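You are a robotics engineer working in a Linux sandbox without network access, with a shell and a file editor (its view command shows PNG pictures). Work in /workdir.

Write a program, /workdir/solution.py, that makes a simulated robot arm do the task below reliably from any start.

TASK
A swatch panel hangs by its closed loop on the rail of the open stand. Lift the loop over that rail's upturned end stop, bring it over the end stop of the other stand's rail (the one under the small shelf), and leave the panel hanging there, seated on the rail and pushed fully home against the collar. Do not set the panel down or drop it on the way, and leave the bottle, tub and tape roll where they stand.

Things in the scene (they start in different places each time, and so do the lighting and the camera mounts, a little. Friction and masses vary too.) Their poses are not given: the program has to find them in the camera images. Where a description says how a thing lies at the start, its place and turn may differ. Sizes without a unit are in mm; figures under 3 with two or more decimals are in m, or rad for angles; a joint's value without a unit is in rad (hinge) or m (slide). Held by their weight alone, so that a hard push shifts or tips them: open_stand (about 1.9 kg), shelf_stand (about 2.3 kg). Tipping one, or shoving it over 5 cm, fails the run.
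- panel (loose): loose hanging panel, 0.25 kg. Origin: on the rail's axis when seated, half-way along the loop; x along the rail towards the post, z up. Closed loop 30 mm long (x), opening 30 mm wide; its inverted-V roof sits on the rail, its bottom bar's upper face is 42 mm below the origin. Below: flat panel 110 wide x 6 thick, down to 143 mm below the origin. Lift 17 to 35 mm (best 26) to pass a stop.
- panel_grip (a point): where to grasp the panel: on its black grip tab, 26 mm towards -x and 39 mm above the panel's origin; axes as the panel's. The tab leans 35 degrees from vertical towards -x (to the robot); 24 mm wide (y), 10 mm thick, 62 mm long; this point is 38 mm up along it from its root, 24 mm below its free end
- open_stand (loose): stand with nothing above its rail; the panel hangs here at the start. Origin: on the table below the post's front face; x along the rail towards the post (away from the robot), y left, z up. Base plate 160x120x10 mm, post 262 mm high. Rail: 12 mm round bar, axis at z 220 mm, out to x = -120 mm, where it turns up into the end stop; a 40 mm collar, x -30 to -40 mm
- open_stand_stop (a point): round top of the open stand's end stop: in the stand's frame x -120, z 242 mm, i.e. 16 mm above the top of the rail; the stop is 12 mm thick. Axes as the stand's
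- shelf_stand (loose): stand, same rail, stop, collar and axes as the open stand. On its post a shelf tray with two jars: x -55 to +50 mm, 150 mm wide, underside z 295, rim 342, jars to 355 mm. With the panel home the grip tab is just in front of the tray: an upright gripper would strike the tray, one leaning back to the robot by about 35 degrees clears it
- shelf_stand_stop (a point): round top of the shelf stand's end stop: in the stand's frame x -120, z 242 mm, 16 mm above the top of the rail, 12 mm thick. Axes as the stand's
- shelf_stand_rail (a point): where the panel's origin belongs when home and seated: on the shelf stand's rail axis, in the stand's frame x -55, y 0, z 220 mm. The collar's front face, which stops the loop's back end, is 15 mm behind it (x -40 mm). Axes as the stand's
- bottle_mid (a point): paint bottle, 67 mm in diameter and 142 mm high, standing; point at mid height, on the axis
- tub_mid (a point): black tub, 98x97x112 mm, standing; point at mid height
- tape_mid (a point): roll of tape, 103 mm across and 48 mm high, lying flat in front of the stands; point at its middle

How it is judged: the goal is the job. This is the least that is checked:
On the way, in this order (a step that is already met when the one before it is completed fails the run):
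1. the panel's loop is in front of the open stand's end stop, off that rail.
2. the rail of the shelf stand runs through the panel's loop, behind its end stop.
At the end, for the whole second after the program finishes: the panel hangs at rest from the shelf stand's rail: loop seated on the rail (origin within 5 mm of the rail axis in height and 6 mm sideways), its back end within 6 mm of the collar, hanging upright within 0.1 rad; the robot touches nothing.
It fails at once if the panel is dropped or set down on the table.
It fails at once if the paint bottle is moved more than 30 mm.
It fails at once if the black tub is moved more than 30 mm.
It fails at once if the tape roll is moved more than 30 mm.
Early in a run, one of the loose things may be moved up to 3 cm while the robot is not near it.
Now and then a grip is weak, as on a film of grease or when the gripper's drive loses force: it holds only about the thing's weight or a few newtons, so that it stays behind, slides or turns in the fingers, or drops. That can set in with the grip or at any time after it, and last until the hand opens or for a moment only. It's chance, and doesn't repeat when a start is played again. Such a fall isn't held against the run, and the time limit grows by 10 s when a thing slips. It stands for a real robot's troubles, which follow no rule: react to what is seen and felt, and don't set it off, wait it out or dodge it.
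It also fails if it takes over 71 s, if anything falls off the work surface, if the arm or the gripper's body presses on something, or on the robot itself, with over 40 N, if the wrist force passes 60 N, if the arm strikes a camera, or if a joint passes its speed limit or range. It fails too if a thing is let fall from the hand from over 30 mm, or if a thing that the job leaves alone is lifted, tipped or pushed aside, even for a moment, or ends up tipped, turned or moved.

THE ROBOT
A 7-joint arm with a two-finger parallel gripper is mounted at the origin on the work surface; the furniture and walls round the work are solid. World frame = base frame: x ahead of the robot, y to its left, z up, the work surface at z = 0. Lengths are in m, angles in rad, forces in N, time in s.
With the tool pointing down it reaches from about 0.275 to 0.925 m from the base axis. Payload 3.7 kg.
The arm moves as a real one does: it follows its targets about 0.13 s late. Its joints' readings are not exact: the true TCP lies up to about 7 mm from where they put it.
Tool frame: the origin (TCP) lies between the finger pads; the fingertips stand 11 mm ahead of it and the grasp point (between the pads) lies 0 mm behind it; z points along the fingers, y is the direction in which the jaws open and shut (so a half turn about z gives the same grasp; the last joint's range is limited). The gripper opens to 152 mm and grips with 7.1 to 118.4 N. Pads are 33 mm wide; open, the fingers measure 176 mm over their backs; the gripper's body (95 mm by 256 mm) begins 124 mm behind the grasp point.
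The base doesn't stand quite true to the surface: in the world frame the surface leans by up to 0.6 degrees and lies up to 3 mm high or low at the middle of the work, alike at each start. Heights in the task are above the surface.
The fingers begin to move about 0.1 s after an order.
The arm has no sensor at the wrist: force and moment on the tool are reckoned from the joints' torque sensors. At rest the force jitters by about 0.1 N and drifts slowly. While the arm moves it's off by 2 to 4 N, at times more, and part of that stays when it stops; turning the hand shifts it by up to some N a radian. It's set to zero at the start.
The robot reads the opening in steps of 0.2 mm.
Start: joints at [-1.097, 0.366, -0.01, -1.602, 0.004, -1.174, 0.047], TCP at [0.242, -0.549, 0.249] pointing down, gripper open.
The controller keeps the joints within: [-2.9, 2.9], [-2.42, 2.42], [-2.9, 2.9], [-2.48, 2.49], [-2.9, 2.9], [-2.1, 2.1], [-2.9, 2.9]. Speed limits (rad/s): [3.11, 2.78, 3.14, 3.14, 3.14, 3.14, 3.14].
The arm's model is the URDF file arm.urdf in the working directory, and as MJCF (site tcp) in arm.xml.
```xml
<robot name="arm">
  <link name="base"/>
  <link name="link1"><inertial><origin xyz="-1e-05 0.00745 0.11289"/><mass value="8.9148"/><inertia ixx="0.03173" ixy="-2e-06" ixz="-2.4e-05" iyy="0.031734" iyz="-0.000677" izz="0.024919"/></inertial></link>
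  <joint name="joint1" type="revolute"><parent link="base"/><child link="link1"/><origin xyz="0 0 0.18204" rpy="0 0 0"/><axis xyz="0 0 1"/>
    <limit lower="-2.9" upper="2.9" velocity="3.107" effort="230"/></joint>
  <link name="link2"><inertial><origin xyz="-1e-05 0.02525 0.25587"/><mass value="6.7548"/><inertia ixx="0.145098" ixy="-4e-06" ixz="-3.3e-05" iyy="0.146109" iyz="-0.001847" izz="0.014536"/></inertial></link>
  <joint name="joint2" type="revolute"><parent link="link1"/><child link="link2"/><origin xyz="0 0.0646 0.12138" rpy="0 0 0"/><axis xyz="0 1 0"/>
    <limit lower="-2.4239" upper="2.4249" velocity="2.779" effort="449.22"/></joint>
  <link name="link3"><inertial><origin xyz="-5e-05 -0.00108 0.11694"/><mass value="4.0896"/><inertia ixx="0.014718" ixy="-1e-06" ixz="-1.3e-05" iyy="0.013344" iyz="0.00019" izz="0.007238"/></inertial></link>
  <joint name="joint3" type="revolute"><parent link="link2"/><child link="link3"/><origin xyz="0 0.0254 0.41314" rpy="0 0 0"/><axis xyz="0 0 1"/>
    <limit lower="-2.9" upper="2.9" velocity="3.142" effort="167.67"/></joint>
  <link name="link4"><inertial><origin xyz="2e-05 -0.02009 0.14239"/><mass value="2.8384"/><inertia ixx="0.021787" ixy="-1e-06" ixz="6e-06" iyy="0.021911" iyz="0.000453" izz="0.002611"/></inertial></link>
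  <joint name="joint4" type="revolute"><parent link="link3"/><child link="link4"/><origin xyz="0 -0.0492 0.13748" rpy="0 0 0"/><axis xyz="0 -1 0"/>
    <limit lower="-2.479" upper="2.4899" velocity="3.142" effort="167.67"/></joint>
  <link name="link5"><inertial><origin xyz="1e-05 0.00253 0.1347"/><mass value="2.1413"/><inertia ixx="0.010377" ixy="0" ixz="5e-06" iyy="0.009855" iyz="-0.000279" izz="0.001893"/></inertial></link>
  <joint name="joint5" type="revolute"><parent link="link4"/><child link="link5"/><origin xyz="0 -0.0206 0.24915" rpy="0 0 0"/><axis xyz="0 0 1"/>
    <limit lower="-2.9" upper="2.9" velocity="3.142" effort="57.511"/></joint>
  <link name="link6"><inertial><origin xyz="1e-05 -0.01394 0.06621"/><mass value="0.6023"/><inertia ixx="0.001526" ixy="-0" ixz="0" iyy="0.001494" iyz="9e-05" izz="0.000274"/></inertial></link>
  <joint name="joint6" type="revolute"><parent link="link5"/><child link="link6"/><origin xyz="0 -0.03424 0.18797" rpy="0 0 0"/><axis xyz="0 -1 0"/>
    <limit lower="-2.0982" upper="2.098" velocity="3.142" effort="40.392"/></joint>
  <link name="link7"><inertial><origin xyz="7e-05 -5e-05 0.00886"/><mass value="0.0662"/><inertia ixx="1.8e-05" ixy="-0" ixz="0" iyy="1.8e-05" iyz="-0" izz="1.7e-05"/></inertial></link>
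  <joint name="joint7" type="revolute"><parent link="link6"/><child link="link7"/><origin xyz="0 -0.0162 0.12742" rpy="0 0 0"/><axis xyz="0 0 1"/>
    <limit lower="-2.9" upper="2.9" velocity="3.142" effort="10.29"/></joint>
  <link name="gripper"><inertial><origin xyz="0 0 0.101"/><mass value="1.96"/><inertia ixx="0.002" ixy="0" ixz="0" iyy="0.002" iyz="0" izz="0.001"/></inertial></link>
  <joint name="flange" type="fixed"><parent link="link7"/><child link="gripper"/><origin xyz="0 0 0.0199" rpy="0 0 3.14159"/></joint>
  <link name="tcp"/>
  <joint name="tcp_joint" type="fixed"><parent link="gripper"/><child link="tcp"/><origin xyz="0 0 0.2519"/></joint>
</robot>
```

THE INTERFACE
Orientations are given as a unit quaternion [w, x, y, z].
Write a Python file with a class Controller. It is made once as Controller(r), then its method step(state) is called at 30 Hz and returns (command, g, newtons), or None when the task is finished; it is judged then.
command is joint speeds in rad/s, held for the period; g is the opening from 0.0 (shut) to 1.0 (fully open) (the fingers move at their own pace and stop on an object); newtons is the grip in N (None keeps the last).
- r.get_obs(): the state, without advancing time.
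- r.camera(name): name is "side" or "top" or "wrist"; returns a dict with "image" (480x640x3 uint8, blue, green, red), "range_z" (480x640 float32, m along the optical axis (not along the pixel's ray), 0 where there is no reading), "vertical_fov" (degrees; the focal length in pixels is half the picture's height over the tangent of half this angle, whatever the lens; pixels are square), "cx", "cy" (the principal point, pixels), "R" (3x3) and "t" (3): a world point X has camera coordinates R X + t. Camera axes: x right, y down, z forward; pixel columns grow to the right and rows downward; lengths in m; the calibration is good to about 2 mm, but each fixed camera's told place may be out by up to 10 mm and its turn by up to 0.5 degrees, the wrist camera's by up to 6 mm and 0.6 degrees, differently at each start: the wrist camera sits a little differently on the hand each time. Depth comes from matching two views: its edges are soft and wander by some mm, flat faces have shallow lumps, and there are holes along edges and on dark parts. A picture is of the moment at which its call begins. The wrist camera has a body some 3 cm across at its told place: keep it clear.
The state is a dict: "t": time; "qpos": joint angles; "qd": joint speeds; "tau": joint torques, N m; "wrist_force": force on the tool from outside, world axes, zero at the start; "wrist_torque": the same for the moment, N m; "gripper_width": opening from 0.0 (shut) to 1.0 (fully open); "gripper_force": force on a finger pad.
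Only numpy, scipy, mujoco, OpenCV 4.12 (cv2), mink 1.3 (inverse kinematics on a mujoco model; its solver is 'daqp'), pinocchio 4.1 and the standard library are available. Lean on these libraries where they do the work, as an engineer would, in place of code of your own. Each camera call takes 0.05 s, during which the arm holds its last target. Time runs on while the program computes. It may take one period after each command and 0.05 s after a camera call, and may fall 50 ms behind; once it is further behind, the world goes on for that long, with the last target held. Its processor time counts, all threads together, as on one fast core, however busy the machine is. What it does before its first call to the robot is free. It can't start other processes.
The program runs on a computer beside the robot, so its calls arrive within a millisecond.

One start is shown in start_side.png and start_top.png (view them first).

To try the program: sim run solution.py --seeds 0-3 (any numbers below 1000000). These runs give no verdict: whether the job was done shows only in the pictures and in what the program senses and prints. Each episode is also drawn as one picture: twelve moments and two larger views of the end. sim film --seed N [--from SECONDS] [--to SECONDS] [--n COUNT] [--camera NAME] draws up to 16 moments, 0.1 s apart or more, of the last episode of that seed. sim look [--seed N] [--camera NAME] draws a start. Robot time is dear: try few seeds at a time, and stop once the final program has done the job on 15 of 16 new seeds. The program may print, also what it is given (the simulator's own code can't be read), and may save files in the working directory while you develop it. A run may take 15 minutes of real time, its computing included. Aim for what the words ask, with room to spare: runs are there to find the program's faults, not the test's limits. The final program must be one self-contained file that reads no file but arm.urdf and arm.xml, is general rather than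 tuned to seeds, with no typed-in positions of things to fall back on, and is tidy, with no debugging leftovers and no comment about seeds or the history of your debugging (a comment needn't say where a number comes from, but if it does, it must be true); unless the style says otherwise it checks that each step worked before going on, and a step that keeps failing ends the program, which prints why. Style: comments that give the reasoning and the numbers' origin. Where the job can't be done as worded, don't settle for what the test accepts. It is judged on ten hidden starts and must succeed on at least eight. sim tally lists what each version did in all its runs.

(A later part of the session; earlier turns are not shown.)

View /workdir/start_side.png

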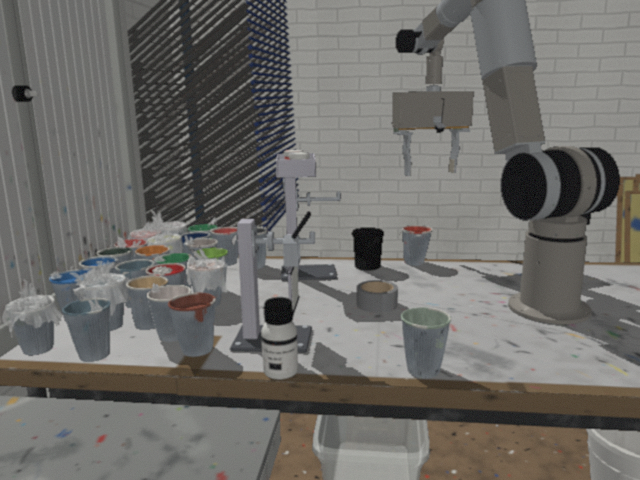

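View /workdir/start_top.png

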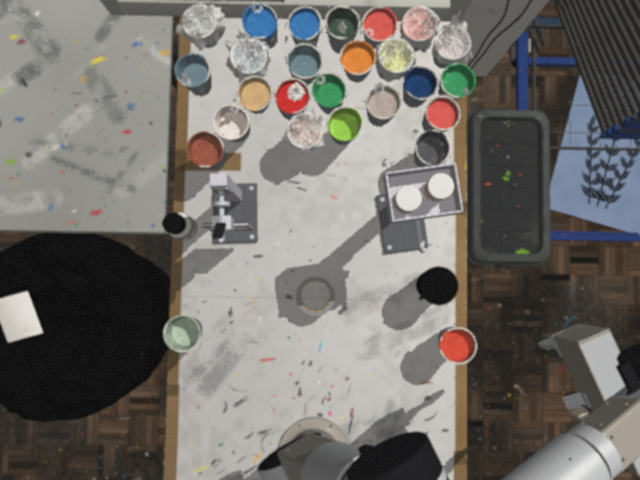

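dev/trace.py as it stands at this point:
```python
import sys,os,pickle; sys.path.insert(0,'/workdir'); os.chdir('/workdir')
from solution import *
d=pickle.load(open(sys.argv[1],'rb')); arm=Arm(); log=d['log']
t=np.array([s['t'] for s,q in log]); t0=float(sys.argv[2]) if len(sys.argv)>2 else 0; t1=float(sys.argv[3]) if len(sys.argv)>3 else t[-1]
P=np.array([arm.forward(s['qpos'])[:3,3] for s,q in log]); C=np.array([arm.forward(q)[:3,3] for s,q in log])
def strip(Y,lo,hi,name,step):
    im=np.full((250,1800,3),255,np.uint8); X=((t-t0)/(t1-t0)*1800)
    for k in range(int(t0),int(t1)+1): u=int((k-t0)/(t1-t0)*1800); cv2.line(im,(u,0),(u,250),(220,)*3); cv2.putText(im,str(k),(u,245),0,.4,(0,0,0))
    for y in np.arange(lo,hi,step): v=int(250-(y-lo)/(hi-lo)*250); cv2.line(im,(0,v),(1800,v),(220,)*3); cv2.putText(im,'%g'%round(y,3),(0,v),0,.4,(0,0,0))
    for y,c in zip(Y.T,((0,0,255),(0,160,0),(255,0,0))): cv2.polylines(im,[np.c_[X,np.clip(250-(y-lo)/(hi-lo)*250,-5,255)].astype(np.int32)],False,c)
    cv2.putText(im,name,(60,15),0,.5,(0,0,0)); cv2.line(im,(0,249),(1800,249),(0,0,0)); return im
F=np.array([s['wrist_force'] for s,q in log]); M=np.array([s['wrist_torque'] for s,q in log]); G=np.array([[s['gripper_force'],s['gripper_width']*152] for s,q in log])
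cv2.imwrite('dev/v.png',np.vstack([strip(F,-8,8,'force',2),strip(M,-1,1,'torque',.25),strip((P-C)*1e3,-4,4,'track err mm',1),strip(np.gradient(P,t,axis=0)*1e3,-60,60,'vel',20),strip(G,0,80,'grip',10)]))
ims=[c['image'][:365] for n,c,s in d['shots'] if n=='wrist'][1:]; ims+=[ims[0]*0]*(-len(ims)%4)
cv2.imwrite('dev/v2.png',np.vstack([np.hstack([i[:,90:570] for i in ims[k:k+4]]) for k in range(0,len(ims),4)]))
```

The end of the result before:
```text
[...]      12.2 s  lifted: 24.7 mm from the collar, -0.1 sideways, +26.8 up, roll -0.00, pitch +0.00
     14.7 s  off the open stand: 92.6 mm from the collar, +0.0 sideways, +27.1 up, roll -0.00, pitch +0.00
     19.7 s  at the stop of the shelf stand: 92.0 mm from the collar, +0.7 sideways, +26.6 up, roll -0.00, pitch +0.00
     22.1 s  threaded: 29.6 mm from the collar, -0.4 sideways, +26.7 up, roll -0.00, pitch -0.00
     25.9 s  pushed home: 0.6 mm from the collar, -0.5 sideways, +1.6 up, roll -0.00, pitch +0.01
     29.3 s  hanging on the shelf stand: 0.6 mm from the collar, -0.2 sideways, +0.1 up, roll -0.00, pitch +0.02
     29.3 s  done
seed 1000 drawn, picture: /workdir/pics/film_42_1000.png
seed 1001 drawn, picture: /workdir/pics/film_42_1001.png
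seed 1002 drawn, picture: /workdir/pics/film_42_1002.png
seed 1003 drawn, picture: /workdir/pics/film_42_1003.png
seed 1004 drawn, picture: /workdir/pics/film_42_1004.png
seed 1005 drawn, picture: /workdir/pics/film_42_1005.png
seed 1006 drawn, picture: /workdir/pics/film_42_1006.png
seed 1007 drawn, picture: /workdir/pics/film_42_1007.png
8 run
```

```bash
cd /workdir; sim run solution.py --seeds 1008-1015 > dev/final_b.txt; grep -vE "grasped|lifted|threaded|drawn|printed" dev/final_b.txt; python - <<'E'
import cv2,glob,numpy as np
W=[];T=[]
for s in range(1000,1016):
    im=cv2.imread(sorted(glob.glob(f'pics/film_*_{s}.png'))[-1])
    W.append(cv2.putText(cv2.resize(im[760:980,200:430],None,fx=1.04,fy=1.04),str(s),(5,20),0,.6,(0,0,255),2))
    T.append(cv2.putText(np.vstack([im[110:195,70:290],im[560:645,970:1190]]),str(s),(5,15),0,.5,(0,0,255),1))
cv2.imwrite('dev/v.png',cv2.resize(np.vstack([np.hstack(W[i:i+4]) for i in range(0,16,4)]),None,fx=1.5,fy=1.5))
cv2.imwrite('dev/v2.png',cv2.resize(np.vstack([np.hstack(T[i:i+4]) for i in range(0,16,4)]),None,fx=2,fy=2))
E
```

View /workdir/dev/v.png

View /workdir/dev/v2.png

```text
seed 1008: ran (31.47 s, 1.27 s of it while the program computed)
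  peaks (forces smoothed over 0.04 s; joint_speed as a share of its limit): {'wrist_N': 4.27, 'joint_speed': 0.6}
      7.5 s  hanging on the open stand: 26.7 mm from the collar, +0.6 sideways, -0.2 up, roll +0.01, pitch +0.02
     14.9 s  off the open stand: 92.8 mm from the collar, -0.2 sideways, +27.2 up, roll -0.00, pitch +0.00
     20.6 s  at the stop of the shelf stand: 92.1 mm from the collar, +0.0 sideways, +26.1 up, roll +0.00, pitch -0.00
     26.7 s  pushed home: 0.3 mm from the collar, +0.0 sideways, +1.3 up, roll +0.00, pitch +0.01
     30.1 s  hanging on the shelf stand: 1.1 mm from the collar, +0.0 sideways, -0.2 up, roll -0.01, pitch +0.02
     30.1 s  done
seed 1009: ran (28.87 s, 1.33 s of it while the program computed)
  peaks (forces smoothed over 0.04 s; joint_speed as a share of its limit): {'wrist_N': 5.09, 'joint_speed': 0.4}
      5.8 s  hanging on the open stand: 33.9 mm from the collar, +1.0 sideways, +0.3 up, roll +0.00, pitch +0.02
     13.3 s  off the open stand: 92.8 mm from the collar, -1.0 sideways, +28.3 up, roll -0.00, pitch +0.00
     17.9 s  at the stop of the shelf stand: 92.8 mm from the collar, +0.2 sideways, +26.8 up, roll -0.00, pitch -0.00
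     24.2 s  pushed home: 0.1 mm from the collar, +0.2 sideways, +0.9 up, roll -0.00, pitch +0.01
     27.5 s  hanging on the shelf stand: 1.2 mm from the collar, +0.4 sideways, +0.0 up, roll -0.01, pitch +0.02
     27.5 s  done
seed 1010: ran (30.72 s, 1.35 s of it while the program computed)
  peaks (forces smoothed over 0.04 s; joint_speed as a share of its limit): {'wrist_N': 4.69, 'joint_speed': 0.44}
      6.9 s  hanging on the open stand: 17.1 mm from the collar, +0.2 sideways, -0.2 up, roll +0.01, pitch +0.01
     14.6 s  off the open stand: 92.8 mm from the collar, +3.0 sideways, +26.1 up, roll -0.00, pitch -0.00
     19.8 s  at the stop of the shelf stand: 91.4 mm from the collar, +0.1 sideways, +27.4 up, roll +0.00, pitch -0.00
     25.9 s  pushed home: 0.1 mm from the collar, -0.2 sideways, +1.5 up, roll +0.00, pitch -0.00
     29.4 s  hanging on the shelf stand: 1.2 mm from the collar, +0.3 sideways, +0.2 up, roll -0.00, pitch +0.02
     29.4 s  done
seed 1011: ran (31.07 s, 1.33 s of it while the program computed)
  peaks (forces smoothed over 0.04 s; joint_speed as a share of its limit): {'wrist_N': 4.42, 'joint_speed': 0.55}
      6.7 s  hanging on the open stand: 21.4 mm from the collar, -0.4 sideways, +0.1 up, roll +0.02, pitch +0.02
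     14.1 s  off the open stand: 92.2 mm from the collar, -0.8 sideways, +27.1 up, roll -0.00, pitch +0.00
     19.4 s  at the stop of the shelf stand: 102.8 mm from the collar, -2.1 sideways, +27.7 up, roll -0.00, pitch -0.25
     26.3 s  pushed home: 0.3 mm from the collar, +0.5 sideways, +1.2 up, roll -0.00, pitch +0.00
     29.7 s  hanging on the shelf stand: 1.0 mm from the collar, +0.3 sideways, -0.3 up, roll +0.02, pitch +0.02
     29.7 s  done
seed 1012: ran (29.05 s, 1.15 s of it while the program computed)
  peaks (forces smoothed over 0.04 s; joint_speed as a share of its limit): {'wrist_N': 4.78, 'joint_speed': 0.24}
      5.9 s  hanging on the open stand: 15.1 mm from the collar, -0.2 sideways, -0.0 up, roll +0.01, pitch +0.02
     13.4 s  off the open stand: 92.4 mm from the collar, +0.0 sideways, +26.6 up, roll -0.00, pitch -0.01
     18.3 s  at the stop of the shelf stand: 91.7 mm from the collar, +0.7 sideways, +26.6 up, roll -0.00, pitch -0.00
     24.4 s  pushed home: 0.4 mm from the collar, +0.5 sideways, +1.6 up, roll +0.00, pitch +0.01
     27.7 s  hanging on the shelf stand: 0.8 mm from the collar, +0.1 sideways, +0.1 up, roll +0.00, pitch +0.02
     27.7 s  done
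seed 1013: ran (28.86 s, 1.12 s of it while the program computed)
  peaks (forces smoothed over 0.04 s; joint_speed as a share of its limit): {'wrist_N': 5.83, 'joint_speed': 0.46}
      5.6 s  hanging on the open stand: 20.2 mm from the collar, +0.1 sideways, -0.1 up, roll +0.01, pitch +0.01
     13.2 s  off the open stand: 92.2 mm from the collar, -1.6 sideways, +26.9 up, roll -0.00, pitch -0.00
     17.9 s  at the stop of the shelf stand: 92.4 mm from the collar, -0.9 sideways, +27.1 up, roll +0.00, pitch -0.00
     24.1 s  pushed home: -0.1 mm from the collar, +0.2 sideways, +1.3 up, roll -0.00, pitch -0.00
     27.5 s  hanging on the shelf stand: 0.2 mm from the collar, +0.0 sideways, +0.1 up, roll -0.00, pitch +0.02
     27.5 s  done
seed 1014: ran (30.38 s, 1.22 s of it while the program computed)
  peaks (forces smoothed over 0.04 s; joint_speed as a share of its limit): {'wrist_N': 4.55, 'joint_speed': 0.41}
      6.9 s  hanging on the open stand: 19.4 mm from the collar, -0.2 sideways, +0.2 up, roll +0.02, pitch +0.01
     14.5 s  off the open stand: 92.3 mm from the collar, +1.0 sideways, +26.8 up, roll -0.00, pitch -0.00
     19.5 s  at the stop of the shelf stand: 92.1 mm from the collar, -0.3 sideways, +27.0 up, roll -0.00, pitch +0.00
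     25.7 s  pushed home: 0.1 mm from the collar, -0.0 sideways, +1.4 up, roll -0.00, pitch +0.00
     29.0 s  hanging on the shelf stand: 1.1 mm from the collar, +0.0 sideways, +0.4 up, roll -0.00, pitch +0.02
     29.0 s  done
seed 1015: ran (29.32 s, 1.26 s of it while the program computed)
  peaks (forces smoothed over 0.04 s; joint_speed as a share of its limit): {'wrist_N': 4.22, 'joint_speed': 0.32}
      6.3 s  hanging on the open stand: 27.6 mm from the collar, -0.4 sideways, +0.1 up, roll +0.01, pitch +0.02
     13.9 s  off the open stand: 92.2 mm from the collar, +0.7 sideways, +26.7 up, roll -0.00, pitch -0.00
     18.4 s  at the stop of the shelf stand: 92.0 mm from the collar, -0.6 sideways, +26.7 up, roll -0.00, pitch -0.00
     24.6 s  pushed home: 0.3 mm from the collar, -0.3 sideways, +1.4 up, roll -0.00, pitch +0.01
     28.0 s  hanging on the shelf stand: 0.5 mm from the collar, +0.2 sideways, +0.4 up, roll +0.00, pitch +0.02
     28.0 s  done
8 run
```

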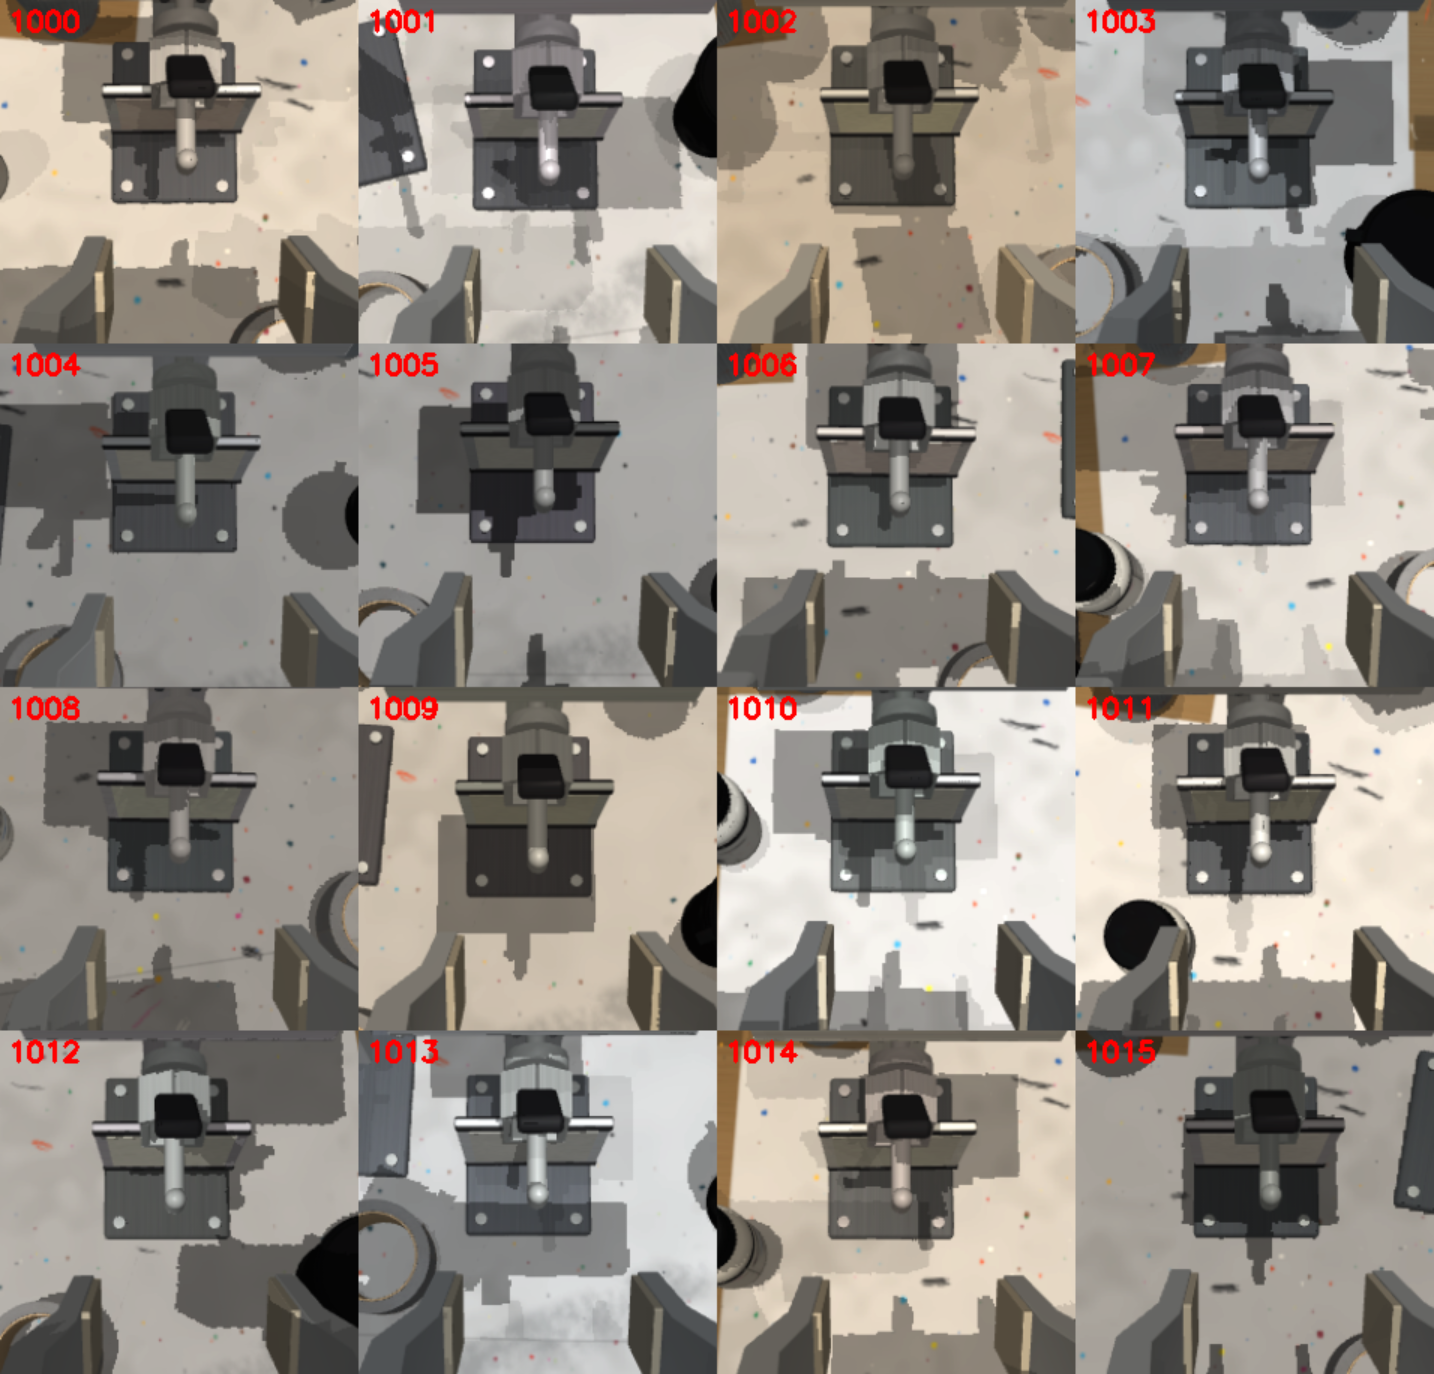

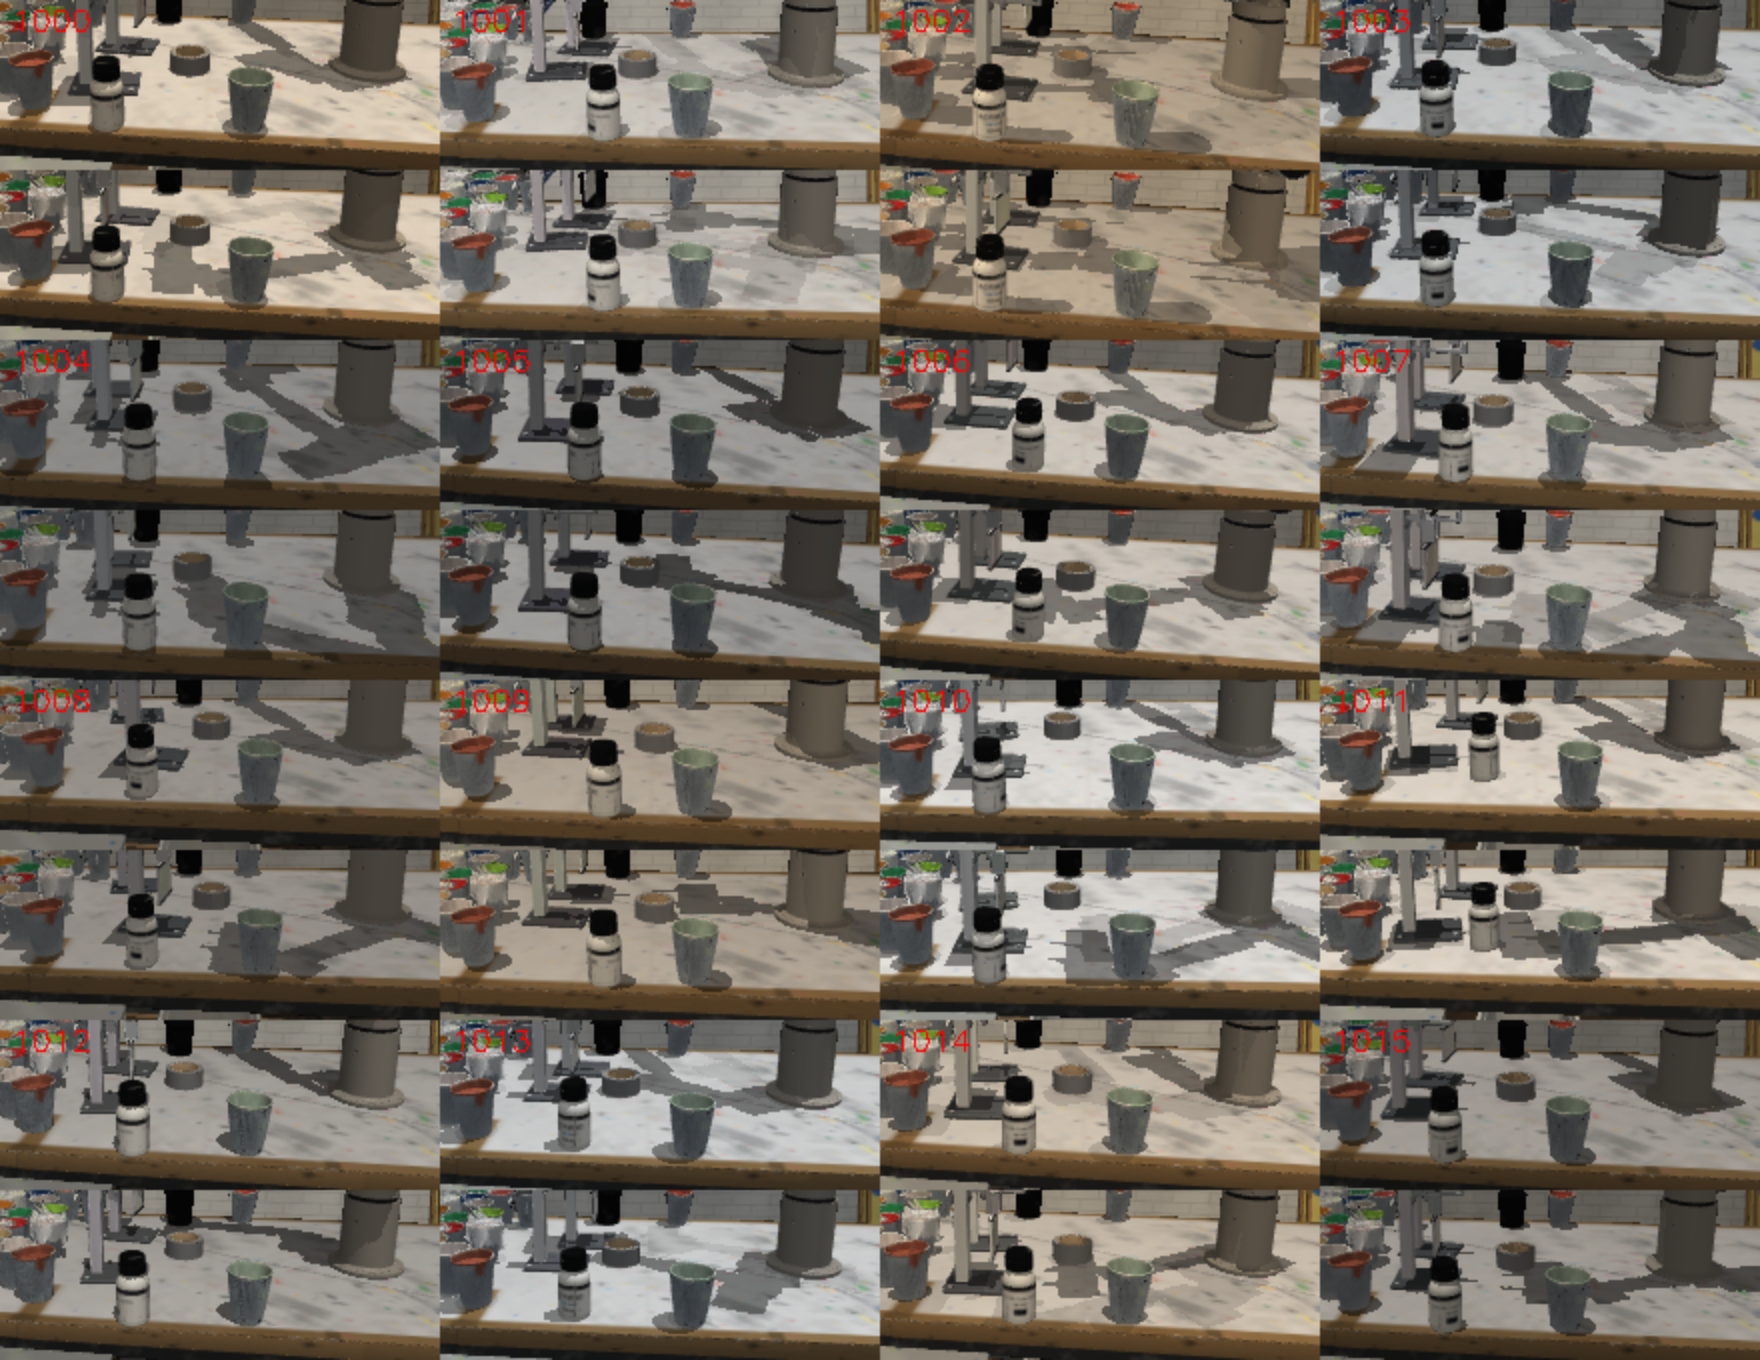

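```bash
cd /workdir; p=$(sim film --seed 1011 --from 18.2 --to 20.4 --n 6 --camera side | sed -n 's/picture: //p'); cp $p dev/v.png; p=$(sim film --seed 1011 --from 17.6 --to 21.6 --n 6 --camera wrist | sed -n 's/picture: //p'); cp $p dev/v2.png; sim tally; md5sum solution.py; grep -niE "seed|debug|todo" solution.py; rm -rf __pycache__
```

View /workdir/dev/v.png

View /workdir/dev/v2.png

```text
versions 1-3: 10 runs
version 4, dev/rec.py: 2 runs, on seeds 0,5; peak wrist force 5 N, highest fall 0 mm, largest shift of a thing to be left alone 0 mm
version 5, dev/rec.py: 8 runs, on seeds 1-4,6-7,17,22; peak wrist force 6 N, highest fall 0 mm, largest shift of a thing to be left alone 0 mm
version 6, dev/fa.py: 1 runs, on seeds 30; peak wrist force 3 N, highest fall 0 mm, largest shift of a thing to be left alone 0 mm
version 7, dev/fb.py: 1 runs, on seeds 31; peak wrist force 9 N, highest fall 0 mm, largest shift of a thing to be left alone 0 mm
version 8, dev/fe.py: 1 runs, on seeds 34; peak wrist force 5 N, highest fall 127 mm, largest shift of a thing to be left alone 0 mm
version 9, dev/fc.py: 1 runs, on seeds 32; peak wrist force 5 N, highest fall 75 mm, largest shift of a thing to be left alone 186 mm
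version 10, dev/fd.py: 1 runs, on seeds 33; peak wrist force 6 N, highest fall 0 mm, largest shift of a thing to be left alone 0 mm
version 11, dev/fc.py: 1 runs, on seeds 32; peak wrist force 5 N, highest fall 107 mm, largest shift of a thing to be left alone 150 mm
version 12, dev/rec.py: 6 runs, on seeds 23,62,65,73,75-76; peak wrist force 6 N, highest fall 0 mm, largest shift of a thing to be left alone 0 mm
version 13, dev/fd.py: 1 runs, on seeds 33; peak wrist force 5 N, highest fall 5 mm, largest shift of a thing to be left alone 0 mm
version 14, dev/fc.py: 1 runs, on seeds 31; peak wrist force 6 N, highest fall 0 mm, largest shift of a thing to be left alone 0 mm
version 15, solution.py as it stands: 16 runs, on seeds 1000-1015; peak wrist force 6 N, highest fall 0 mm, largest shift of a thing to be left alone 0 mm
b37251da6780f793a0b721d82e121cb4  solution.py
```

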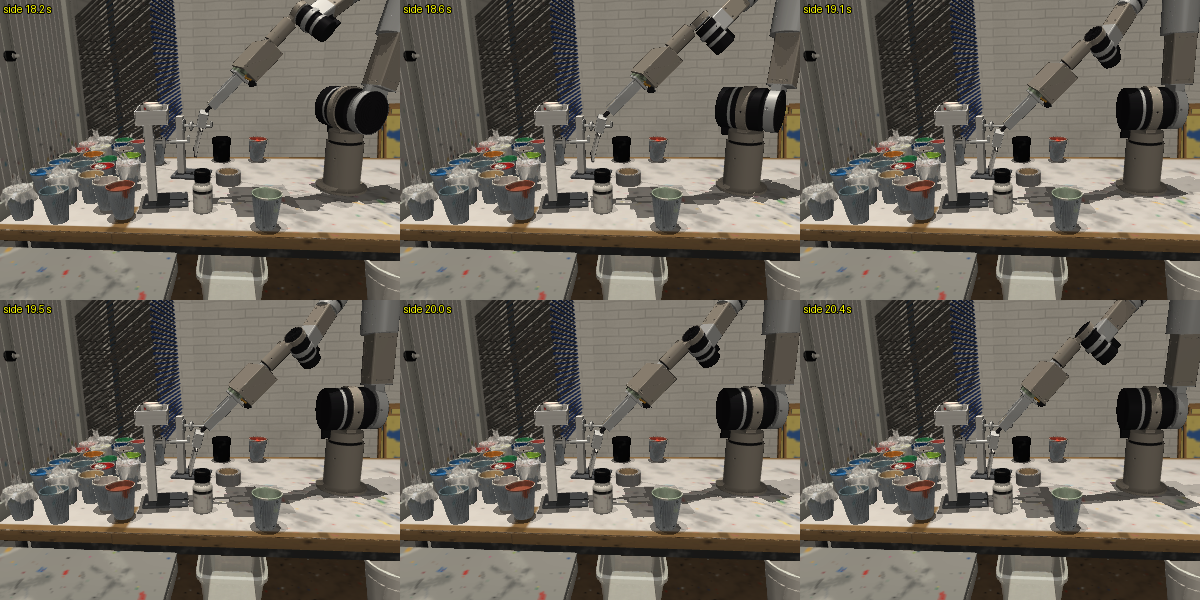

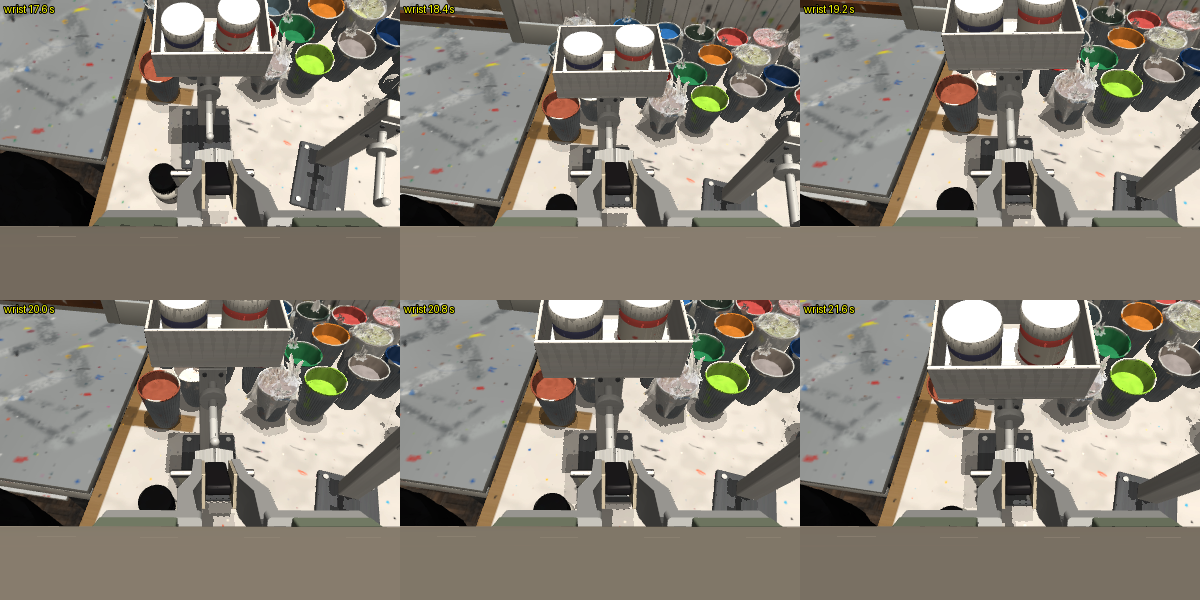

